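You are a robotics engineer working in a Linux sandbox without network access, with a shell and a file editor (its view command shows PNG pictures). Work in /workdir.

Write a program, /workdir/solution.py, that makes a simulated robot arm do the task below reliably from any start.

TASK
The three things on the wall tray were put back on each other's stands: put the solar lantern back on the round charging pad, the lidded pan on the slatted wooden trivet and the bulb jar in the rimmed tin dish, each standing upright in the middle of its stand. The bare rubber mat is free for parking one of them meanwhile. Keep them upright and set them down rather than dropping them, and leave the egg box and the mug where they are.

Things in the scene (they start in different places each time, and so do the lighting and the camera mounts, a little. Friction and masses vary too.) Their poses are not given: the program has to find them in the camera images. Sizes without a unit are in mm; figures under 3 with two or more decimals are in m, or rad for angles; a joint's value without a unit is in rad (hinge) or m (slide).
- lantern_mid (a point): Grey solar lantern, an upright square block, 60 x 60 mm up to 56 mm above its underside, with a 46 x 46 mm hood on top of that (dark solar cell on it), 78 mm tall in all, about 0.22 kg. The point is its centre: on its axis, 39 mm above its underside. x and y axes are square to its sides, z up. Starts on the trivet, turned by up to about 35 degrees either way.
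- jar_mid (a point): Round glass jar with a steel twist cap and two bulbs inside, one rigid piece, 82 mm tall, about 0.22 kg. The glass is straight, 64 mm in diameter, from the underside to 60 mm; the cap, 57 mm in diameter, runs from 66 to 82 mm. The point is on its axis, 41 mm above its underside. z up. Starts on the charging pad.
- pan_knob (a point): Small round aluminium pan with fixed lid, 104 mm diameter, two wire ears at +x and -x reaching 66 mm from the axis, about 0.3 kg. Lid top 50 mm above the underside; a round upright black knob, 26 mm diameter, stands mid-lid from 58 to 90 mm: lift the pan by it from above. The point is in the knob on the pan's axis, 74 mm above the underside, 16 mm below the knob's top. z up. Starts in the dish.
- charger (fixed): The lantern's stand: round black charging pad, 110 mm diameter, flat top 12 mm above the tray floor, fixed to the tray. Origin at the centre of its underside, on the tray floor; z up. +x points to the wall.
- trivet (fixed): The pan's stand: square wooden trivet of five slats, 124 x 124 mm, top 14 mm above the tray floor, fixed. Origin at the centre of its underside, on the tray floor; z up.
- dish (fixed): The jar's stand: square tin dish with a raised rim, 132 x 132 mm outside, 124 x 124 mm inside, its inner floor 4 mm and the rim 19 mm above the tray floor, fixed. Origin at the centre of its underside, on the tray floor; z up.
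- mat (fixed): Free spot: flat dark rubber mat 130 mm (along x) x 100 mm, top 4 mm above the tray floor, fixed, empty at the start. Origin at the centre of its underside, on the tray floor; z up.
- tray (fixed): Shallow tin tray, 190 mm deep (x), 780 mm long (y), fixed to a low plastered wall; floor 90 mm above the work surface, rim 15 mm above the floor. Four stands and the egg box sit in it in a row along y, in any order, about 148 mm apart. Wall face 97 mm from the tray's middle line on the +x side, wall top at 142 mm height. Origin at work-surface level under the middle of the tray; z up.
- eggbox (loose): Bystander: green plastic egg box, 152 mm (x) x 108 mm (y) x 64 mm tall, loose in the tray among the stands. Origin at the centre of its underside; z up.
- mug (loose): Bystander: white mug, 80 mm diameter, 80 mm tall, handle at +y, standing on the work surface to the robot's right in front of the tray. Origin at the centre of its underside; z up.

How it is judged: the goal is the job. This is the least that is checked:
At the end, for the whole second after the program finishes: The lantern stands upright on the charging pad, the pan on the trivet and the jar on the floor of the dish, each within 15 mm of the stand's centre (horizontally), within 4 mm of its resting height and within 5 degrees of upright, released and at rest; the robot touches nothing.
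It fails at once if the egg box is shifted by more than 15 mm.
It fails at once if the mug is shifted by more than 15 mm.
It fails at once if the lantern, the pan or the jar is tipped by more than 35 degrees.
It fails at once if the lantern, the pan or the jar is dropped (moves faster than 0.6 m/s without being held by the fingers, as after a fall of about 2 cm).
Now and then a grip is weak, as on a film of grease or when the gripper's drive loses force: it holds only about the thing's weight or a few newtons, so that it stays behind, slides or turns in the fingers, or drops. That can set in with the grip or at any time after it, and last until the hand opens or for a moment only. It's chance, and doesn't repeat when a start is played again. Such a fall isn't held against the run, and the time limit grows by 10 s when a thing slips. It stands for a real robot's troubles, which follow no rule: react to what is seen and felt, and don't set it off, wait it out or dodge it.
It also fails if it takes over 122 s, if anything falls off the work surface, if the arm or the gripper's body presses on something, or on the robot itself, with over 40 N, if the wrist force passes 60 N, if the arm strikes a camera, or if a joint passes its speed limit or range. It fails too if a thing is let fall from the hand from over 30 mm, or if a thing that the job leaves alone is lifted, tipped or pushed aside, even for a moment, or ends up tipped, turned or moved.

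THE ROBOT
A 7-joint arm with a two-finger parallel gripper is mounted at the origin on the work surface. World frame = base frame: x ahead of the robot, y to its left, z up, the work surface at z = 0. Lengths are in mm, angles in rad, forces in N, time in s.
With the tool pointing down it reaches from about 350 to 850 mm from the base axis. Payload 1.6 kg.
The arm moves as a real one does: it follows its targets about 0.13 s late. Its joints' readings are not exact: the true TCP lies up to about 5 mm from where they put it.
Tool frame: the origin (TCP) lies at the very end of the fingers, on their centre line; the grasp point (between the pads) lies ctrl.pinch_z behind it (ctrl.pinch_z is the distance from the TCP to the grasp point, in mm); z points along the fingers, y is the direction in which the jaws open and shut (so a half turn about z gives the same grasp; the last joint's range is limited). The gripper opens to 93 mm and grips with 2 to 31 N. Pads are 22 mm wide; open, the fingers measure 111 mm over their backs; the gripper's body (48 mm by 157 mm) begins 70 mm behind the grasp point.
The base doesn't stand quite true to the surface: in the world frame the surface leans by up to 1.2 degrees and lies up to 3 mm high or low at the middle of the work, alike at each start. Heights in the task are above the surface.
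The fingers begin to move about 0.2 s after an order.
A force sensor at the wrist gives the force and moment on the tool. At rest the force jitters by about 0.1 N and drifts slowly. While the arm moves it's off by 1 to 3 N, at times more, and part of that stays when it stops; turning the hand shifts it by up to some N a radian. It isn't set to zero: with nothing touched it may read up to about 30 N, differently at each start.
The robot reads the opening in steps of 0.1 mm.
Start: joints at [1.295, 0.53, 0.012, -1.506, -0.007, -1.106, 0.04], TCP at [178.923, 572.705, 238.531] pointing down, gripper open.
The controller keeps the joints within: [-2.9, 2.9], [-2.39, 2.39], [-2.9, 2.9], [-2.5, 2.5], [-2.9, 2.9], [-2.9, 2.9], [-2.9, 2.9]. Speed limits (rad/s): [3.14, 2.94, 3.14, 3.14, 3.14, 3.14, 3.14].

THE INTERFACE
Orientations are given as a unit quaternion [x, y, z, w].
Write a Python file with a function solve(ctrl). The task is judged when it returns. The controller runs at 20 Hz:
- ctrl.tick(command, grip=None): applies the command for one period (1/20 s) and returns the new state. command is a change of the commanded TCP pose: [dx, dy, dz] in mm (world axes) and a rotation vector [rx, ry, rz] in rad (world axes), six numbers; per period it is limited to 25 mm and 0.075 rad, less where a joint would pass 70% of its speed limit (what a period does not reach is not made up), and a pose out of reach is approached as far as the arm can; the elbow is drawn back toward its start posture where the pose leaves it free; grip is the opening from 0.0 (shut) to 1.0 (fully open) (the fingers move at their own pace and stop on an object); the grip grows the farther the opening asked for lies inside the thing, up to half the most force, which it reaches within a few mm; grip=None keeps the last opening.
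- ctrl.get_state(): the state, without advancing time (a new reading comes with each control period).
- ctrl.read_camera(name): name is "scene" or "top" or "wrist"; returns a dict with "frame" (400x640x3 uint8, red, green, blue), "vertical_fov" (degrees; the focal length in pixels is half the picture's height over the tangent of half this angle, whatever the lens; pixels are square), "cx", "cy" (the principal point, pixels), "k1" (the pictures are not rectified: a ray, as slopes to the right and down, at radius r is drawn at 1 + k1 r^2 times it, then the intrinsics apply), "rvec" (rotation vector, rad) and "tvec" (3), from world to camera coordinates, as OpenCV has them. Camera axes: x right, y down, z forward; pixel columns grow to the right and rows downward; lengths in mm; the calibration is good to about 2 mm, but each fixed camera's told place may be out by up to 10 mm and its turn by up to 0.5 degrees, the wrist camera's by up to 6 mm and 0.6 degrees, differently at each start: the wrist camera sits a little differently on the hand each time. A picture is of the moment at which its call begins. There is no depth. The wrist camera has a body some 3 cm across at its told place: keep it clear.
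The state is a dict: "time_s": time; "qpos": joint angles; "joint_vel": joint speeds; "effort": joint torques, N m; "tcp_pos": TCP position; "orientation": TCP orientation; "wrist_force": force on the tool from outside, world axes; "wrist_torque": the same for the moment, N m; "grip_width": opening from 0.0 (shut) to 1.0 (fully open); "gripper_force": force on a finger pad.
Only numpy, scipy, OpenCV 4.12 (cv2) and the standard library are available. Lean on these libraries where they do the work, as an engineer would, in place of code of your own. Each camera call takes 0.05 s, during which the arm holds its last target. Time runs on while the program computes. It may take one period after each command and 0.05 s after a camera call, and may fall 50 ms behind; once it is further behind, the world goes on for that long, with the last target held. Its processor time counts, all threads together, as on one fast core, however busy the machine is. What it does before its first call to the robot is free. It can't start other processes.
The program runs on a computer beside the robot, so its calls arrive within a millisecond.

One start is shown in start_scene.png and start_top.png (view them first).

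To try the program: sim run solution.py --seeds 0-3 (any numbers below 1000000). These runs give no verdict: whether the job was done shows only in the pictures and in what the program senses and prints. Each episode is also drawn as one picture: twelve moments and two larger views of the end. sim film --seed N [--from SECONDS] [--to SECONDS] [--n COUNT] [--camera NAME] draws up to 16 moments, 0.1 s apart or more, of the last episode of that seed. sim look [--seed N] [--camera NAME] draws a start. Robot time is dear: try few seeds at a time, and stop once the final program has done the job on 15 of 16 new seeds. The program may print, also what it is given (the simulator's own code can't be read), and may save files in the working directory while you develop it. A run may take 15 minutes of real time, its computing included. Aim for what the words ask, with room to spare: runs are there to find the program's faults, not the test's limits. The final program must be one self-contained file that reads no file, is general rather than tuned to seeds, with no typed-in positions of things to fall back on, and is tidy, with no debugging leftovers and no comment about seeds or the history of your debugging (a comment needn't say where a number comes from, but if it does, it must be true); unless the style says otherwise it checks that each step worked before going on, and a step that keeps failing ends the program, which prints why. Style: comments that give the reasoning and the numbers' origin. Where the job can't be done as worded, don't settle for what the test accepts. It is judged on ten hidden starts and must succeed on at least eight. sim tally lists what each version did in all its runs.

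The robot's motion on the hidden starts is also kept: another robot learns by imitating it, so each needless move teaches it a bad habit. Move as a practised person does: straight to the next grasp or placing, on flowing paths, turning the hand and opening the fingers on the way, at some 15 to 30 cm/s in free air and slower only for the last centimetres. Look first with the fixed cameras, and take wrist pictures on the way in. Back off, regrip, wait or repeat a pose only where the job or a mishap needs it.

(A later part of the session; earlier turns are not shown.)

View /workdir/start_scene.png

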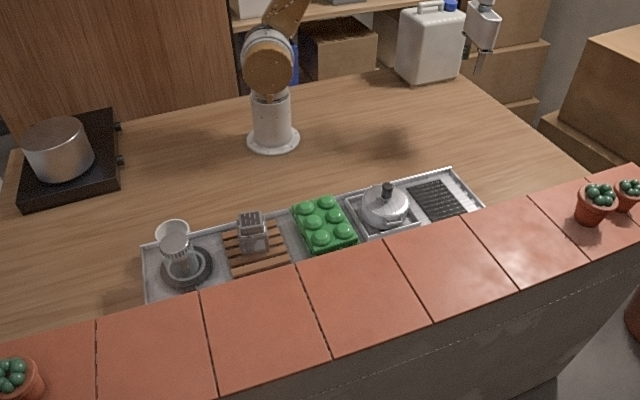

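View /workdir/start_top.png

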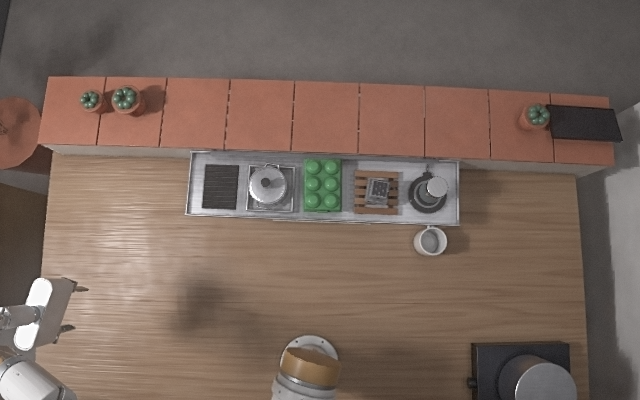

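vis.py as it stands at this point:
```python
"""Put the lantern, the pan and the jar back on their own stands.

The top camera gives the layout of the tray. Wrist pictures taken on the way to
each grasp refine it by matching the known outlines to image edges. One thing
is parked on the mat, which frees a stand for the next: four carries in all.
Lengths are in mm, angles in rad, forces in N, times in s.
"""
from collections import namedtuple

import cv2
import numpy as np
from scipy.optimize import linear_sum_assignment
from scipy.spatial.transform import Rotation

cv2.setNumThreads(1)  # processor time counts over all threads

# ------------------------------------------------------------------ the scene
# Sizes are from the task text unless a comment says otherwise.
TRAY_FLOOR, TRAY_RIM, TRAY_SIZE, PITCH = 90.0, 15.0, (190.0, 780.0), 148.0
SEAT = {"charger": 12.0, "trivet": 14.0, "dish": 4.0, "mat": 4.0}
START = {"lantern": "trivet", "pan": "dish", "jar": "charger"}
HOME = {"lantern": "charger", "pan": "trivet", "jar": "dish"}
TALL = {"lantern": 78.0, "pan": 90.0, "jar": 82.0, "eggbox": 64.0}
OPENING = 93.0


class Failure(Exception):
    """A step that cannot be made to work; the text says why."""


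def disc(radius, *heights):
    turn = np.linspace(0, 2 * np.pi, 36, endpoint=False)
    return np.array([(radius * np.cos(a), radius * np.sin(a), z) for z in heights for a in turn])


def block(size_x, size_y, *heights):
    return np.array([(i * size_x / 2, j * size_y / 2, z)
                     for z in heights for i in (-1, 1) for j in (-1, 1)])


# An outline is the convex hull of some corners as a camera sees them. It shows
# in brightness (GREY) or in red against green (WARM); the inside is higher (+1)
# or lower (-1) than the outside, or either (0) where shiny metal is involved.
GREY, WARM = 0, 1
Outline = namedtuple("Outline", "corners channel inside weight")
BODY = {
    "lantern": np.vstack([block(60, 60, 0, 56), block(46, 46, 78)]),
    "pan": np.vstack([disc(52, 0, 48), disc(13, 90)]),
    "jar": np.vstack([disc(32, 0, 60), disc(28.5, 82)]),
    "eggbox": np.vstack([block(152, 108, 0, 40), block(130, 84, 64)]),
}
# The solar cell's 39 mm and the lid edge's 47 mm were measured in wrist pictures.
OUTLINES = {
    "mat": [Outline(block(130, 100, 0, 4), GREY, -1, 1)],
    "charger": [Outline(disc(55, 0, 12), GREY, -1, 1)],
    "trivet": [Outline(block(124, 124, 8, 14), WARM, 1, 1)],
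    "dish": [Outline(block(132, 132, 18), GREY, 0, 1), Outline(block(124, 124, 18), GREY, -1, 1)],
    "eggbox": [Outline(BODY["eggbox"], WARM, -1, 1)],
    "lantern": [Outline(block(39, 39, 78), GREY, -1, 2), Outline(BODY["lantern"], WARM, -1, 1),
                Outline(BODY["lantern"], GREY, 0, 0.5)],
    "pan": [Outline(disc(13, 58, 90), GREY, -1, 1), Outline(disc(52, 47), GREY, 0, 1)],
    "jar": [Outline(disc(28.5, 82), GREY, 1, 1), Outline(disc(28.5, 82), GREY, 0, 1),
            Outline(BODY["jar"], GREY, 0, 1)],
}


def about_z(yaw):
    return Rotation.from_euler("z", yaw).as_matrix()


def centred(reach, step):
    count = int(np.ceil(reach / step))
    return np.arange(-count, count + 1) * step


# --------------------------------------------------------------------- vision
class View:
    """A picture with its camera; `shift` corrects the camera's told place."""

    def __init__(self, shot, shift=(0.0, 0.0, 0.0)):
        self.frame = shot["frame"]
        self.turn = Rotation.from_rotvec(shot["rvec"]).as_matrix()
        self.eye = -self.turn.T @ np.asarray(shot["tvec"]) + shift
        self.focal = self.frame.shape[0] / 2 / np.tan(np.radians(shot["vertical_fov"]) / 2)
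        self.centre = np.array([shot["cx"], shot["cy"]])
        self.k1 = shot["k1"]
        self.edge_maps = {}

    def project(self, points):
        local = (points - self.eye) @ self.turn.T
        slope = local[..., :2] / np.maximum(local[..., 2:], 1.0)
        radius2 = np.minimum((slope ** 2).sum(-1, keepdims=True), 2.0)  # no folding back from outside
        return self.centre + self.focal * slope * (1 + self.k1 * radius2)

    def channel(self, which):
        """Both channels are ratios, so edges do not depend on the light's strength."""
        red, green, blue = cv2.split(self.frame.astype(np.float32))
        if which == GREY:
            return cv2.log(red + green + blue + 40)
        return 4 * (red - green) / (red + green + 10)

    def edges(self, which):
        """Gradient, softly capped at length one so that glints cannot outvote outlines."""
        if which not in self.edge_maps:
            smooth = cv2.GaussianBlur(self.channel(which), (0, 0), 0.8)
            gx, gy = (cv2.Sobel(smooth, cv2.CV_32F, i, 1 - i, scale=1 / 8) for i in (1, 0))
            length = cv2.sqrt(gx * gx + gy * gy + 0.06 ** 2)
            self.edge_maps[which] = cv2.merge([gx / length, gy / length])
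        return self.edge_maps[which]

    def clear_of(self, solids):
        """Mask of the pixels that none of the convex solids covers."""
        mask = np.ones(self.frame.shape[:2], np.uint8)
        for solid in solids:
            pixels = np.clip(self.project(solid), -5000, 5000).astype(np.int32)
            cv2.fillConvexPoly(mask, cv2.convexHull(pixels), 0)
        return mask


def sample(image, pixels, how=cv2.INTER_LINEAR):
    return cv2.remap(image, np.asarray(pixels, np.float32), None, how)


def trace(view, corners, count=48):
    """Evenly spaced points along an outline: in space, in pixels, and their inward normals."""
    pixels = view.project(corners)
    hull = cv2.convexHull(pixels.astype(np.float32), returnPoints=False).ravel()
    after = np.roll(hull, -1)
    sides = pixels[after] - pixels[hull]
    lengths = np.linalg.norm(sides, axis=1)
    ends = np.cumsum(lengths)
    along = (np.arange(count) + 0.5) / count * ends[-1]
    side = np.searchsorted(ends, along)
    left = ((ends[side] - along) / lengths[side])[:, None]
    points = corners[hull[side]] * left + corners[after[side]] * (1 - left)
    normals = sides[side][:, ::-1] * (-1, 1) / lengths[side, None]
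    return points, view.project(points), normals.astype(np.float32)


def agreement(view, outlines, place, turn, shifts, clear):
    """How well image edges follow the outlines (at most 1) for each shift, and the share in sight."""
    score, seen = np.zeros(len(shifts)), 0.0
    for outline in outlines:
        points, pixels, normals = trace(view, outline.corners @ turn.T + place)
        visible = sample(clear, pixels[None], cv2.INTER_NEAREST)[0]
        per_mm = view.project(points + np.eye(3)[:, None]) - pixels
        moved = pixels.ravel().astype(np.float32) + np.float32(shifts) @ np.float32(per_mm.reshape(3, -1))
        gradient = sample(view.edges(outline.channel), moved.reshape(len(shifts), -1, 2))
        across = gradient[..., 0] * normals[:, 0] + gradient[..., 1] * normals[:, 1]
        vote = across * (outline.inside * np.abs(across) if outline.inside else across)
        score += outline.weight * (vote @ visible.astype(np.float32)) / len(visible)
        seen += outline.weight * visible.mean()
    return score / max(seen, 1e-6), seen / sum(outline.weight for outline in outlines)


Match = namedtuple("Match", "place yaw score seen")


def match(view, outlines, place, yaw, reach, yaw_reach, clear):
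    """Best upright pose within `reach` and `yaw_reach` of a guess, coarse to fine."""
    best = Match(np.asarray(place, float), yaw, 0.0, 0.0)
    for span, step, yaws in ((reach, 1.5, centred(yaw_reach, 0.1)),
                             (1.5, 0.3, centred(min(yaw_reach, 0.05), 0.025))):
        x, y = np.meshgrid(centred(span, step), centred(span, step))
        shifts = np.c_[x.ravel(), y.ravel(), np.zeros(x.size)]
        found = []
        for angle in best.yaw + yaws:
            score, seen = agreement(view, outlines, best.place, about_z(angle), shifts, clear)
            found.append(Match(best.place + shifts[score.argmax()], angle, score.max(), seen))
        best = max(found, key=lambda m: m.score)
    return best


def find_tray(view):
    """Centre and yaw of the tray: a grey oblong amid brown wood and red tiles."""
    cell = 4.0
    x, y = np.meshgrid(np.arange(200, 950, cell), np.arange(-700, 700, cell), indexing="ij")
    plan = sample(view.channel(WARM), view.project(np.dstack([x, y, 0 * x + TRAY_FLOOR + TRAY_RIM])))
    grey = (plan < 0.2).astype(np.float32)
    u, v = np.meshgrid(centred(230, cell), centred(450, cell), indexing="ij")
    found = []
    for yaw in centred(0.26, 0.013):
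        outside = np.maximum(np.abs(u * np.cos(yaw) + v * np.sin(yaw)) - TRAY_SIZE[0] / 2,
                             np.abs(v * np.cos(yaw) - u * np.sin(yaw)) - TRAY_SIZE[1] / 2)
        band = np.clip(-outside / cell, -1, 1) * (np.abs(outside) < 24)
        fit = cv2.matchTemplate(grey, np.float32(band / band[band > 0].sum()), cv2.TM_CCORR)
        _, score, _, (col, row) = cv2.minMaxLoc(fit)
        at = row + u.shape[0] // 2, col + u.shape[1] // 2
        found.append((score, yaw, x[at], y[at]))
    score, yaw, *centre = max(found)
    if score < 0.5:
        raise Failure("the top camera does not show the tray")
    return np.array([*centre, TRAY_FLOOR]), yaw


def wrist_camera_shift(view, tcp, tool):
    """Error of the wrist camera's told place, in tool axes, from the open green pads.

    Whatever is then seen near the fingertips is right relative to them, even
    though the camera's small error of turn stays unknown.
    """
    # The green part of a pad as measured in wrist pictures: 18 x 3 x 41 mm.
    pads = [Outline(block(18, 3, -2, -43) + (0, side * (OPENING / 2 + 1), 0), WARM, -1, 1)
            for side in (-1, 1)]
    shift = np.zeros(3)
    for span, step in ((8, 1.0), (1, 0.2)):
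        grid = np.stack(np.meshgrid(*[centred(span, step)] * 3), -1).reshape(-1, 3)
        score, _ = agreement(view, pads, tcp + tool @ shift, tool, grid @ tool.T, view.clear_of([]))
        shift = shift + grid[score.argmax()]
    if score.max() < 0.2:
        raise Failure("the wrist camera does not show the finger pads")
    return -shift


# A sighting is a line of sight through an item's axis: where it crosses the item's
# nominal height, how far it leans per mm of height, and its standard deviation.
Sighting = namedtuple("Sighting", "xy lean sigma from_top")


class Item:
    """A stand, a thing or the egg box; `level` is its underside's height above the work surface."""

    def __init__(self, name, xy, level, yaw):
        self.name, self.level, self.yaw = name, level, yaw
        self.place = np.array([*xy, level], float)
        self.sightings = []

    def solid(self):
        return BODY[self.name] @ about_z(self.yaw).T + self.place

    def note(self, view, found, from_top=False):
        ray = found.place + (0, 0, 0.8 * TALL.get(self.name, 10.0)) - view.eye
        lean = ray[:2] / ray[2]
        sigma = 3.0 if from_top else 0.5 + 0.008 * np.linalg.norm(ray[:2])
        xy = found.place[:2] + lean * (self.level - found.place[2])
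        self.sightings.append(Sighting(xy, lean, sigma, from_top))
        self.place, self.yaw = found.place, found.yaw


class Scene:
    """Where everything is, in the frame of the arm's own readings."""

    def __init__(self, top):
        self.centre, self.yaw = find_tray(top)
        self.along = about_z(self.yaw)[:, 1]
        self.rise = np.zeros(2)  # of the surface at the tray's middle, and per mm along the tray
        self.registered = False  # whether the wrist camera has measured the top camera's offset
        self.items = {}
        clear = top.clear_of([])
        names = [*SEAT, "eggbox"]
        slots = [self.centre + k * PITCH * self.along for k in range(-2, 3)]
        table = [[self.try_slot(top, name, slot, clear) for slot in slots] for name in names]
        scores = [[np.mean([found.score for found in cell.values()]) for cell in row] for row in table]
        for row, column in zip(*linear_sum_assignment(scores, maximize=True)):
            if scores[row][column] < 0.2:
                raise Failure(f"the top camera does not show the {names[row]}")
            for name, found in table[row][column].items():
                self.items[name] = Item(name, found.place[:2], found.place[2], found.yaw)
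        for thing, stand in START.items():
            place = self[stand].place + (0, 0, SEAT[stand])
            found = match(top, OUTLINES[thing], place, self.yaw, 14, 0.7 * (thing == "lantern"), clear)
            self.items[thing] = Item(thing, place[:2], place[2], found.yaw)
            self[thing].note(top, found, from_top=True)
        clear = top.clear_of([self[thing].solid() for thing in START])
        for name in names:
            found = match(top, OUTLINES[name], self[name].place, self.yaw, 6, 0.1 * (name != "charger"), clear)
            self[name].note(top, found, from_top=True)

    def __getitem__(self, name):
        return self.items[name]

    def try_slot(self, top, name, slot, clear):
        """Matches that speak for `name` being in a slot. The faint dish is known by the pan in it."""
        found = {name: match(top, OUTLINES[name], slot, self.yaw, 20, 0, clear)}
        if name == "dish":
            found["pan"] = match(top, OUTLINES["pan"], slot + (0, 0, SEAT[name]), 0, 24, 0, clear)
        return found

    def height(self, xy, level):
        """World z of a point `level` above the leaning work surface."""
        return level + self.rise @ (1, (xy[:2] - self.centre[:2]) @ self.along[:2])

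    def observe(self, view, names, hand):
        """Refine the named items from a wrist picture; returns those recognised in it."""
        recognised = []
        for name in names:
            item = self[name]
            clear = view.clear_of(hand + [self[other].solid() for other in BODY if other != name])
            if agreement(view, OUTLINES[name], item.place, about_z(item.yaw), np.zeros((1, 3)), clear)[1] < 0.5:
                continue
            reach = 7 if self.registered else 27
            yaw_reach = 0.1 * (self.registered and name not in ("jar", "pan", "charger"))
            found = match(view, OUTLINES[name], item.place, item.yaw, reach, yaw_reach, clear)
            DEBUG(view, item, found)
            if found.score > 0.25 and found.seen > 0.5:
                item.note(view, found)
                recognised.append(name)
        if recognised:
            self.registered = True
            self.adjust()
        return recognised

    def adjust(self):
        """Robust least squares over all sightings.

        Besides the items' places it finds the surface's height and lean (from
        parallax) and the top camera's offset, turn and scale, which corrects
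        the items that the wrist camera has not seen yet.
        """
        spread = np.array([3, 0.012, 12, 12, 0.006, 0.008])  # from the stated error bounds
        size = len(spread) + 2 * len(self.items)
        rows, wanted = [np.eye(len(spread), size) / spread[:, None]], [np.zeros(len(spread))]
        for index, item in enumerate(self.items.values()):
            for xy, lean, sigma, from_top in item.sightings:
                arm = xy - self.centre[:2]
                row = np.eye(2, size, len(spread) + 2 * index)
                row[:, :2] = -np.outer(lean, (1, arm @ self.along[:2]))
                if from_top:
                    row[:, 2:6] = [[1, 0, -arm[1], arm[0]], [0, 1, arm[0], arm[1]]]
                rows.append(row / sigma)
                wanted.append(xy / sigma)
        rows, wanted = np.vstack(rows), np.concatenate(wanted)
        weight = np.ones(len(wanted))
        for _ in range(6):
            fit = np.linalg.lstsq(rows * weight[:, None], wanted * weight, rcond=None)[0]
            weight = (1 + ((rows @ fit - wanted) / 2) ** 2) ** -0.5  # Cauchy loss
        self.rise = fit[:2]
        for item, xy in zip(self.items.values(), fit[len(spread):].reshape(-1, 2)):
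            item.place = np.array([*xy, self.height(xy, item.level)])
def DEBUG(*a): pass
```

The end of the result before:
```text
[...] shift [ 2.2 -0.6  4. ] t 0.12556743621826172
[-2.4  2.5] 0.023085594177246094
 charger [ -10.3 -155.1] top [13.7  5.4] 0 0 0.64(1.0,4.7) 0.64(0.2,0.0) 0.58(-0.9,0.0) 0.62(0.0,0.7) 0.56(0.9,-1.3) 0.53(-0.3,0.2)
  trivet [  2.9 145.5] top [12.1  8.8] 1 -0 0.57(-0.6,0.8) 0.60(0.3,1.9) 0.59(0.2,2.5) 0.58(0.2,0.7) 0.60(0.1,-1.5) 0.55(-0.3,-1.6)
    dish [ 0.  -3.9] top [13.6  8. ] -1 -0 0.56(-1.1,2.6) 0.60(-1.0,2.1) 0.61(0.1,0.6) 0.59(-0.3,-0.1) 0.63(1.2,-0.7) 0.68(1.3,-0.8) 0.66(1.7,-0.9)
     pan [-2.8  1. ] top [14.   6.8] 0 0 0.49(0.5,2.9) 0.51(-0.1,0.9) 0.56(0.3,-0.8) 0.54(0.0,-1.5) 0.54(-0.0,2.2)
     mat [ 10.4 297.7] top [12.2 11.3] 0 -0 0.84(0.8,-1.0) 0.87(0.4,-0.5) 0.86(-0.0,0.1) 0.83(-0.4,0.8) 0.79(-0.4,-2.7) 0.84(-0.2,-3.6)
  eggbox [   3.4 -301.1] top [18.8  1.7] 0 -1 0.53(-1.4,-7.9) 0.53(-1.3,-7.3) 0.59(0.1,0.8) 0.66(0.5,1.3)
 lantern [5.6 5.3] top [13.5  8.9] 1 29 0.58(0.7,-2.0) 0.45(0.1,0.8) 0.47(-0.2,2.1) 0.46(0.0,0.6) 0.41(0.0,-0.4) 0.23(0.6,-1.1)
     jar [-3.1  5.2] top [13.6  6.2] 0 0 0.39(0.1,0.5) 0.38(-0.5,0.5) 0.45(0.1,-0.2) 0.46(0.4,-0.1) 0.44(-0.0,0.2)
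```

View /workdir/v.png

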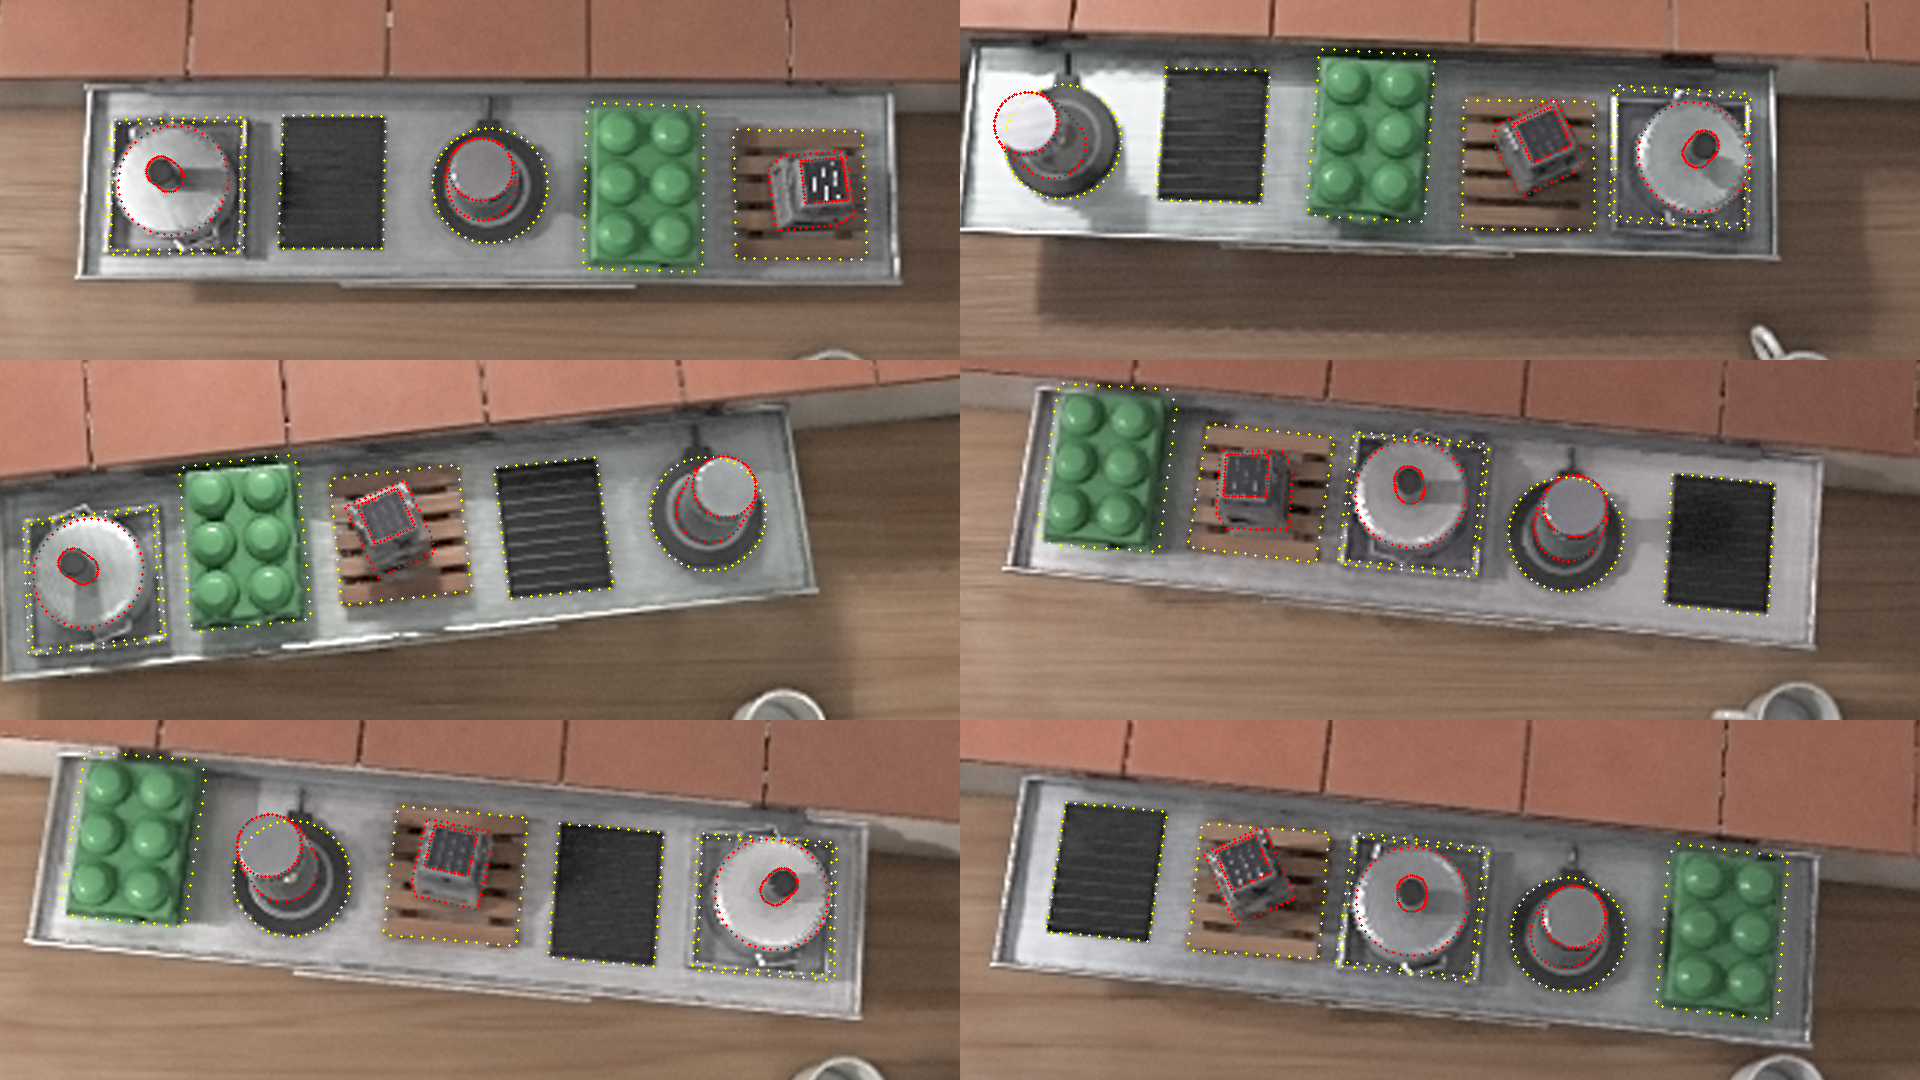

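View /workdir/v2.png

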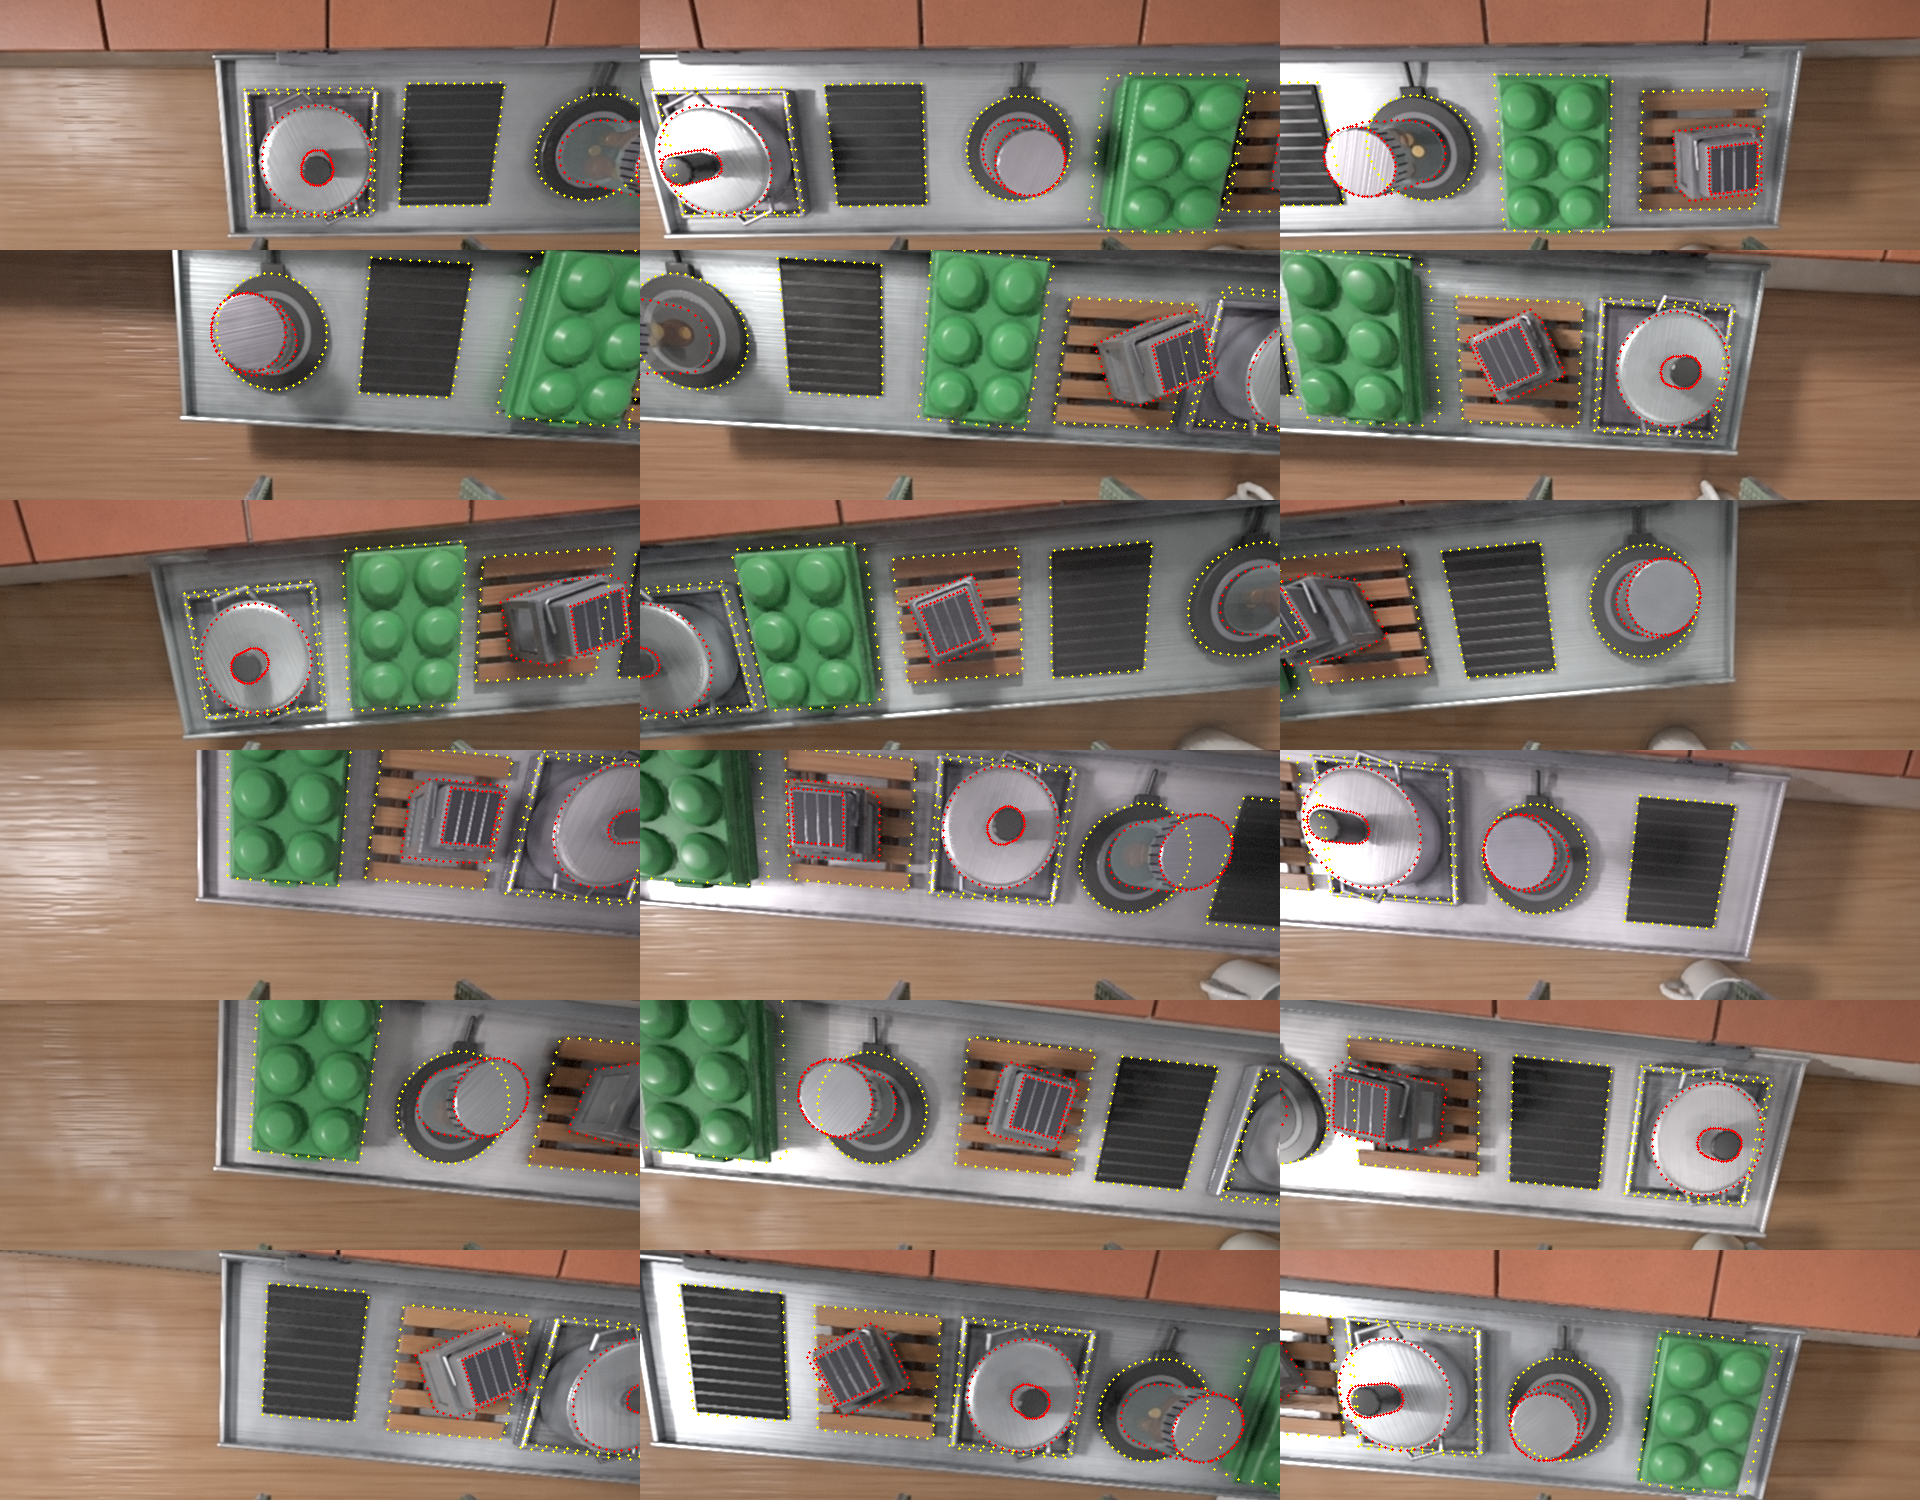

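```bash
cd /workdir; python3 - <<'E'
s=open('vis.py').read()
a=s.index('    def observe(');b=s.index('    def adjust(')
s=s[:a]+'''    def clear_for(self, view, name, hand):
        return view.clear_of(hand + [self[other].solid() for other in BODY if other != name])

    def register(self, view, hand):
        """Shift the whole layout onto a wrist picture: the top camera may be 20 mm out."""
        shifts = flat_grid(27, 1.5)
        total, in_sight = np.zeros(len(shifts)), 0.0
        for name, item in self.items.items():
            score, seen = agreement(view, OUTLINES[name], item.place, about_z(item.yaw), shifts,
                                    self.clear_for(view, name, hand))
            total += cv2.dilate(score.reshape(2 * [round(len(shifts) ** 0.5)]), None).ravel() * seen
            in_sight += seen
        if in_sight > 1.2 and total.max() > 0.3 * in_sight:
            self.registered = True
            for item in self.items.values():
                item.place = item.place + shifts[total.argmax()]

    def observe(self, view, hand):
        """Refine the layout from a wrist picture; returns the names recognised in it."""
        if not self.registered:
            self.register(view, hand)
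        if not self.registered:
            return []
        recognised = []
        for name in (*START, *SEAT):
            item, clear = self[name], self.clear_for(view, name, hand)
            _, seen = agreement(view, OUTLINES[name], item.place, about_z(item.yaw), flat_grid(0, 1), clear)
            if seen < 0.5:
                continue
            yaw_reach = 0.1 * (name not in ROUND)
            found = match(view, OUTLINES[name], item.place, item.yaw, 12, yaw_reach, clear)
            if found.score > 0.3:
                item.note(view, found)
                recognised.append(name)
        if recognised:
            self.adjust()
        return recognised

'''+s[b:]
s=s.replace("def DEBUG(*a): pass\n","")
s=s.replace('''        x, y = np.meshgrid(centred(span, step), centred(span, step))
        shifts = np.c_[x.ravel(), y.ravel(), np.zeros(x.size)]
''','''        shifts = flat_grid(span, step)
''').replace('''# --------------------------------------------------------------------- vision''','''def flat_grid(reach, step):
    x, y = np.meshgrid(centred(reach, step), centred(reach, step))
    return np.c_[x.ravel(), y.ravel(), np.zeros(x.size)]


def wrapped(angle, period):
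    return (angle + period / 2) % period - period / 2


def gap(a, b):
    """Horizontal distance."""
    return np.linalg.norm((a - b)[..., :2], axis=-1)


def smoothstep(u):
    u = np.clip(u, 0, 1)
    return u * u * (3 - 2 * u)


# --------------------------------------------------------------------- vision''').replace('OPENING = 93.0','ROUND = ("jar", "pan", "charger")\nOPENING = 93.0').replace('(name != "charger")','(name not in ROUND)').replace('(thing == "lantern")','(thing not in ROUND)')
s+='''

# --------------------------------------------------------------------- motion
PERIOD = 0.05
CRUISE, LIFT_SPEED, TOUCH_SPEED = 280.0, 100.0, 20.0
ACCEL = 900.0  # under a tenth of g, so it adds little load to the grip
TURN_RATE = 0.9  # two thirds of the controller's limit at most, as a picture takes 1.5 steps
UP = np.array([0.0, 0.0, 1.0])


def arch(start, goal, rise, sink, lowest):
    """Points of a path that goes straight up by `rise`, over, and straight down by `sink`.

    `lowest` gives the least height allowed over given points; the two corners
    are made as round as that permits.
    """
    width = gap(start, goal)
    if width < 8:
        return np.linspace(start, goal, 40)
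    ends = start + rise * UP, goal + sink * UP
    top = max(lowest(np.linspace(start, goal, 60)).max(), max(ends[0][2], ends[1][2]) + min(width / 5, 30))
    t = np.linspace(0, 1, 40)[:, None]
    corners = []
    for end, other in (ends, ends[::-1]):
        for reach in np.linspace(min(width / 2, 170), 4, 15):
            corner = end + (other - end) * (1, 1, 0) * reach / width * t ** 2 + (top - end[2]) * t * (2 - t) * UP
            if (corner[:, 2] >= lowest(corner) - 0.5).all():
                break
        corners.append(corner)
    return np.vstack([start, corners[0], corners[1][::-1], goal])


class Motion:
    """A path in time, as quick as speed, acceleration and the hand's turning allow."""

    def __init__(self, points, yaw_from, yaw_to, gentle_start=0.0, gentle_end=0.0):
        run = np.r_[0, np.cumsum(np.linalg.norm(np.diff(points, axis=0), axis=1) + 1e-6)]
        along, step = np.linspace(0, run[-1], int(run[-1]) + 5, retstep=True)
        points = np.c_[tuple(np.interp(along, run, axis) for axis in points.T)]
        # The hand turns while it travels sideways, so never with the fingers beside a thing.
        width = gap(points[-1], points[0])
        share = gap(points, points[0]) / width if width >= 8 else along / run[-1]
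        yaws = yaw_from + (yaw_to - yaw_from) * smoothstep(share)
        bend = np.linalg.norm(np.gradient(np.gradient(points, step, axis=0), step, axis=0), axis=1)
        speed = np.minimum(np.sqrt(1.5 * ACCEL / (bend + 1e-9)), CRUISE)
        speed = np.minimum(speed, TURN_RATE / (np.abs(np.gradient(yaws, step)) + 1e-9))
        speed = np.where(along < gentle_start, np.minimum(speed, LIFT_SPEED), speed)
        speed = np.where(along > run[-1] - gentle_end, np.minimum(speed, TOUCH_SPEED), speed)
        speed[[0, -1]] = 0
        gain = 2 * ACCEL * along  # v^2 changes by at most 2 a s, forwards and backwards
        square = np.minimum(np.minimum.accumulate(speed ** 2 - gain) + gain,
                            np.minimum.accumulate((speed ** 2 + gain)[::-1])[::-1] - gain)
        speed = np.sqrt(np.maximum(square, 1e-12))
        self.times = np.r_[0, np.cumsum(2 * step / (speed[1:] + speed[:-1]))]
        self.poses = np.c_[points, yaws]
        self.duration = self.times[-1]

    def at(self, time):
        return np.array([np.interp(time, self.times, axis) for axis in self.poses.T])


class Arm:
    """The robot with its tool pointing down; a pose is (x, y, z, yaw)."""

    def __init__(self, ctrl):
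        self.ctrl = ctrl
        self.state = ctrl.get_state()
        self.pose = np.array([*self.tcp, np.arctan2(self.tool[1, 0], self.tool[0, 0])])
        self.velocity = np.zeros(4)
        self.forces = deque([self.state["wrist_force"]], maxlen=10)
        self.camera_shift = wrist_camera_shift(View(ctrl.read_camera("wrist")), self.tcp, self.tool)

    @property
    def tcp(self):
        return np.asarray(self.state["tcp_pos"])

    @property
    def tool(self):
        return Rotation.from_quat(self.state["orientation"]).as_matrix()

    @property
    def width(self):
        return self.state["grip_width"] * OPENING

    @property
    def push(self):
        """Upward force newly met; the recent past is the zero, as the sensor's own wanders."""
        return self.forces[-1][2] - np.median([force[2] for force in self.forces])

    def step(self, pose=None, grip=None):
        change = np.zeros(4) if pose is None else pose - self.pose
        # Stay within the controller's limits, or the commanded pose would be lost track of.
        change = change / max(1.0, np.linalg.norm(change[:3]) / 24, abs(change[3]) / 0.073)
        self.state = self.ctrl.tick([*change[:3], 0.0, 0.0, change[3]], grip)
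        self.pose = self.pose + change
        self.velocity = change / PERIOD
        self.forces.append(self.state["wrist_force"])

    def follow(self, motion):
        for time in np.arange(PERIOD, motion.duration + PERIOD, PERIOD):
            self.step(motion.at(time))

    def move(self, goal, yaw=None):
        turn_to = self.pose[3] if yaw is None else yaw
        self.follow(Motion(np.linspace(self.pose[:3], goal, 2), self.pose[3], turn_to))

    def brake(self):
        velocity = self.velocity
        count = int(np.linalg.norm(velocity[:3]) / (2 * ACCEL * PERIOD)) + 1
        for left in range(count - 1, -1, -1):
            self.step(self.pose + velocity * PERIOD * left / count)

    def picture(self):
        """A wrist view, and the solids of the fingers and the gripper's body that hide part of it."""
        self.state = self.ctrl.get_state()
        view = View(self.ctrl.read_camera("wrist"), self.tool @ self.camera_shift)
        parts = [np.vstack([block(22, 10, 1) + (0, side * (self.width / 2 + 4), 0),
                            block(26, 26, -80) + (0, side * (self.width / 2 + 12), 0)]) for side in (-1, 1)]
        parts.append(block(50, 157, -81))
        return view, [part @ self.tool.T + self.tcp for part in parts]


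# ------------------------------------------------------------------- the task
# Fingertip height above the underside: the grasp point, 11.5 mm higher, then lies on the
# lantern's body, the jar's glass or the knob, and above the middle so that the thing hangs.
GRASP_HEIGHT = {"lantern": 31.0, "jar": 34.0, "pan": 62.0}
GRASP_WIDTH = {"lantern": 60.0, "jar": 64.0, "pan": 26.0}
# Half the extent along the tray (the lantern may stand cornerwise; the pan's ears lie across).
RADIUS = {"lantern": 42.0, "jar": 32.0, "pan": 54.0, "eggbox": 56.0}
CLEARANCE = 28.0  # over other things; about as far as a thing can slide without the fingers closing
CENTRED = 8.0  # about half of the 15 mm allowed
TRIES = 4


class Job:
    def __init__(self, ctrl):
        self.scene = Scene(View(ctrl.read_camera("top")))
        self.arm = Arm(ctrl)

    def plan(self):
        """The four carries, parking whichever thing makes the shortest way."""
        def carries(parked):
            moves = [(parked, "mat")]
            for _ in range(3):
                freed = START[moves[-1][0]]
                moves += [(thing, freed) for thing in HOME if HOME[thing] == freed]
            return moves

        def cost(moves):
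            on, here, total = dict(START), self.arm.tcp, 0.0
            for thing, stand in moves:
                source, target = self.scene[on[thing]].place, self.scene[stand].place
                total += gap(here, source) + 2 * gap(source, target)  # only a load can be dropped
                on[thing], here = stand, target
            return total

        return min(map(carries, START), key=cost)

    def lowest(self, skip, radius, hang):
        """Least fingertip height over points, for a load of given radius hanging `hang` below."""
        others = [self.scene[name] for name in BODY if name not in skip]

        def height(points):
            return np.max([(gap(points, item.place) < radius + RADIUS[item.name] + 10)
                           * (item.place[2] + TALL[item.name] + CLEARANCE + hang) for item in others], axis=0)
        return height

    def grasp_pose(self, thing):
        item, yaw = self.scene[thing], self.scene.yaw
        if thing not in ROUND:
            yaw += wrapped(item.yaw - yaw, np.pi / 2)
        return np.array([*(item.place + GRASP_HEIGHT[thing] * UP), yaw])

    def reach(self, thing):
        """Bring the open fingers round a thing, steering by wrist pictures taken on the way."""
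        arm, scene = self.arm, self.scene
        start, goal = arm.pose[:3], self.grasp_pose(thing)
        between = [name for name in START if gap(scene[name].place, start) < 30]
        rise = max([0.0] + [scene[name].place[2] + TALL[name] - 5 - start[2] for name in between])
        sink = TALL[thing] - GRASP_HEIGHT[thing] + 8
        motion = Motion(arch(start, goal[:3], rise, sink, self.lowest([thing, *between], 56, 0)),
                        arm.pose[3], goal[3])
        to_go = gap(motion.poses, goal)
        moments = sorted({motion.times[np.argmax(to_go <= d)] + LAG for d in (400, 250, 120, 50, 2) if d < to_go[0]})
        time, correction, seen = 0.0, np.zeros(4), False
        while time < motion.duration or np.abs(arm.pose - self.grasp_pose(thing)).max() > 0.5:
            look = bool(moments) and time + PERIOD >= moments[0]
            time += PERIOD * (1 + look / 2)
            correction += 0.3 * (self.grasp_pose(thing) - goal - correction)
            arm.step(motion.at(time) + correction, 1.0)
            if look:
                moments = [moment for moment in moments if moment > time + 2 * PERIOD]
                seen |= thing in scene.observe(*arm.picture())
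                time += PERIOD / 2
        return seen

    def close(self, thing):
        """Shut the fingers; tells whether they stopped at the thing's width."""
        arm = self.arm
        for _ in range(25):
            before = arm.width
            arm.step(grip=0.0)
            if arm.width < OPENING - 5 and abs(arm.width - before) < 0.25:
                break
        return abs(arm.width - GRASP_WIDTH[thing]) < 3

    def sag(self, thing):
        """How far the thing's top has sunk below its proper place in the fingers, from a wrist picture."""
        arm = self.arm
        view, hand = arm.picture()
        clear, outlines = view.clear_of(hand), OUTLINES[thing][:1 + (thing != "lantern")]
        yaw = np.arctan2(arm.tool[1, 0], arm.tool[0, 0])
        depths = np.arange(-6, 45, 1.5)
        scores = [agreement(view, outlines, arm.tcp - (GRASP_HEIGHT[thing] + depth) * UP, about_z(yaw),
                            flat_grid(2, 0.5), clear)[0].max() for depth in depths]
        return depths[np.argmax(scores)], max(scores)

    def carry(self, thing, stand):
        arm, scene = self.arm, self.scene
        goal = scene[stand].place + (SEAT[stand] + GRASP_HEIGHT[thing] - 8) * UP
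        lowest = self.lowest([thing], RADIUS[thing], GRASP_HEIGHT[thing])
        motion = Motion(arch(arm.pose[:3], goal, 24, 24, lowest), arm.pose[3], scene.yaw, 20, 13)
        moments = [0.3, motion.duration - 1.2]
        time = 0
        while time < motion.duration + LAG:
            look = bool(moments) and time + PERIOD >= moments[0]
            time += PERIOD * (1 + look / 2)
            arm.step(motion.at(time))
            if look:
                moments.pop(0)
                self.sag(thing)
                time += PERIOD / 2
            if gap(arm.tcp, goal) < 5 and arm.push > 2.5:
                break
        print("touch", thing, arm.tcp - goal - 8 * UP, arm.push)
        arm.step(np.array([*arm.pose[:2], arm.tcp[2], arm.pose[3]]), 1.0)
        while arm.width < GRASP_WIDTH[thing] + 3:
            arm.step()
        item = scene.items[thing] = Item(thing, arm.tcp[:2], TRAY_FLOOR + SEAT[stand], arm.pose[3])
        item.sightings.append(Sighting(arm.tcp[:2], np.zeros(2), 5.0, False))
        scene.adjust()

    def run(self):
        for thing, stand in self.plan():
            self.reach(thing)
            self.close(thing)
            self.carry(thing, stand)
        self.arm.move(self.arm.pose[:3] + 80 * UP)
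        self.scene.observe(*self.arm.picture())


def solve(ctrl):
    try:
        Job(ctrl).run()
    except Failure as failure:
        print(f"Stopped: {failure}")
'''
s=s.replace("import namedtuple","import deque, namedtuple").replace("PERIOD = 0.05","PERIOD, LAG = 0.05, 0.13")
open('solution.py','w').write(s)
E
cat > tail.py <<'E'

import pickle as _pk
np.set_printoptions(precision=1,suppress=True,linewidth=200)
_solve=solve
class _Rec:
    def __init__(s,c): s.c=c;s.log=[];s.pics=[];s.pinch_z=c.pinch_z
    def get_state(s): return s.c.get_state()
    def tick(s,cmd,grip=None):
        st=s.c.tick(cmd,grip);s.log.append((np.array(cmd),grip,st));return st
    def read_camera(s,n):
        st=s.c.get_state();c=s.c.read_camera(n);s.pics.append((n,st,c));return c
_G={}
def _wrap(cls,name):
    if not hasattr(cls,name): return
    f=getattr(cls,name)
    def g(self,*a,**k):
        if cls is Job:_G['job']=self
        r=f(self,*a,**k)
        _G['ev'].append('%.2f %s %s -> %s'%(_G['r'].get_state()['time_s'],name,[x for x in a if isinstance(x,str)],str(r).replace('np.float64','')));return r
    setattr(cls,name,g)
for _n in('reach','close','sag','carry','find','set_down','release','transfer'):_wrap(Job,_n)
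_wrap(Scene,'observe')
def solve(ctrl):
    r=_G['r']=_Rec(ctrl);_G['ev']=[]
    try:_solve(r)
    finally:
        S=_G['job'].scene if 'job' in _G else None
        if S: print('rise',S.rise*[1,1000],{t:((S[t].place-S[h].place)[:2],len(S[t].sightings)) for t,h in HOME.items()})
        print(' | '.join(e for e in _G['ev'] if 'observe' not in e and 'True' not in e).replace("'",""))
        n='d/run%d.pkl'%int(abs(r.pics[0][2]['tvec'][1])*1000);print(n)
        _pk.dump((r.log,r.pics,_G['ev']),open(n,'wb'))
E
cat solution.py tail.py > dev.py; sim run dev.py --seeds 0-1
```

```text
seed 0: ran (21.45 s, 0.1 s of it while the program computed)
  peaks (forces smoothed over 0.04 s; joint_speed as a share of its limit): {'wrist_N': 20.71, 'joint_speed': 0.31}
  printed:
    touch jar [ 0.7  0.1 -0.5] 4.898512118016278
    touch lantern [ 0.7  0.2 -0. ] 22.06240780082959
    touch pan [ 0.7  0.1 -0.4] 6.529740348002136
    touch jar [1.1 0.3 2.6] 20.59608873023466
    rise [-0.8 14.2] {'lantern': (array([ 0.1, -0.2]), 3), 'pan': (array([-1. , -0.9]), 4), 'jar': (array([1.1, 0.9]), 1)}
    3.95 sag [jar] -> ((3.0), (0.3697432167828083)) | 5.25 sag [jar] -> ((1.5), (0.38567178323864937)) | 6.40 carry [jar, mat] -> None | 8.65 sag [lantern] -> ((1.5), (0.8233891487121582)) | 9.05 sag [lantern] -> ((0.0), (0.8504200935363769)) | 10.20 carry [lantern, charger] -> None | 13.55 sag [pan] -> ((-3.0), (0.5732969215938023)) | 14.80 sag [pan] -> ((-3.0), (0.5336662169013705)) | 15.95 carry [pan, trivet] -> None | 18.05 sag [jar] -> ((4.5), (0.3775434073279885)) | 18.45 sag [jar] -> ((-1.5), (0.374113404750824)) | 19.50 carry [jar, dish] -> None
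    d/run475604.pkl
seed 1: ran (22.97 s, 0.12 s of it while the program computed)
  peaks (forces smoothed over 0.04 s; joint_speed as a share of its limit): {'wrist_N': 21.79, 'joint_speed': 0.31}
  printed:
    touch pan [ 0.7  0.3 -1.1] 27.51774454320442
    touch jar [1.  0.5 1.7] 4.071510977999395
    touch lantern [ 0.7  0.1 -0.4] 16.966559986448054
    touch pan [ 0.9 -0.7  1.3] 13.013622701518631
    rise [-0.5 -0.6] {'lantern': (array([1.2, 0.6]), 4), 'pan': (array([-0.9,  0.3]), 2), 'jar': (array([-1.3,  1.6]), 3)}
    3.42 sag [pan] -> ((4.5), (0.4912743848912856)) | 5.22 sag [pan] -> ((-3.0), (0.5160586255625254)) | 6.42 carry [pan, mat] -> None | 8.57 sag [jar] -> ((-4.5), (0.6642288565635681)) | 10.92 sag [jar] -> ((1.5), (0.6535752341151237)) | 11.97 carry [jar, dish] -> None | 14.77 sag [lantern] -> ((-1.5), (0.8603034317493439)) | 16.12 sag [lantern] -> ((0.0), (0.8504845798015594)) | 17.27 carry [lantern, charger] -> None | 19.57 sag [pan] -> ((1.5), (0.4021238644917806)) | 19.97 sag [pan] -> ((-3.0), (0.5458371166775866)) | 21.02 carry [pan, trivet] -> None
    d/run467168.pkl
seed 0 drawn, picture: /workdir/pics/film_10_0.png
seed 1 drawn, picture: /workdir/pics/film_10_1.png
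2 run
```

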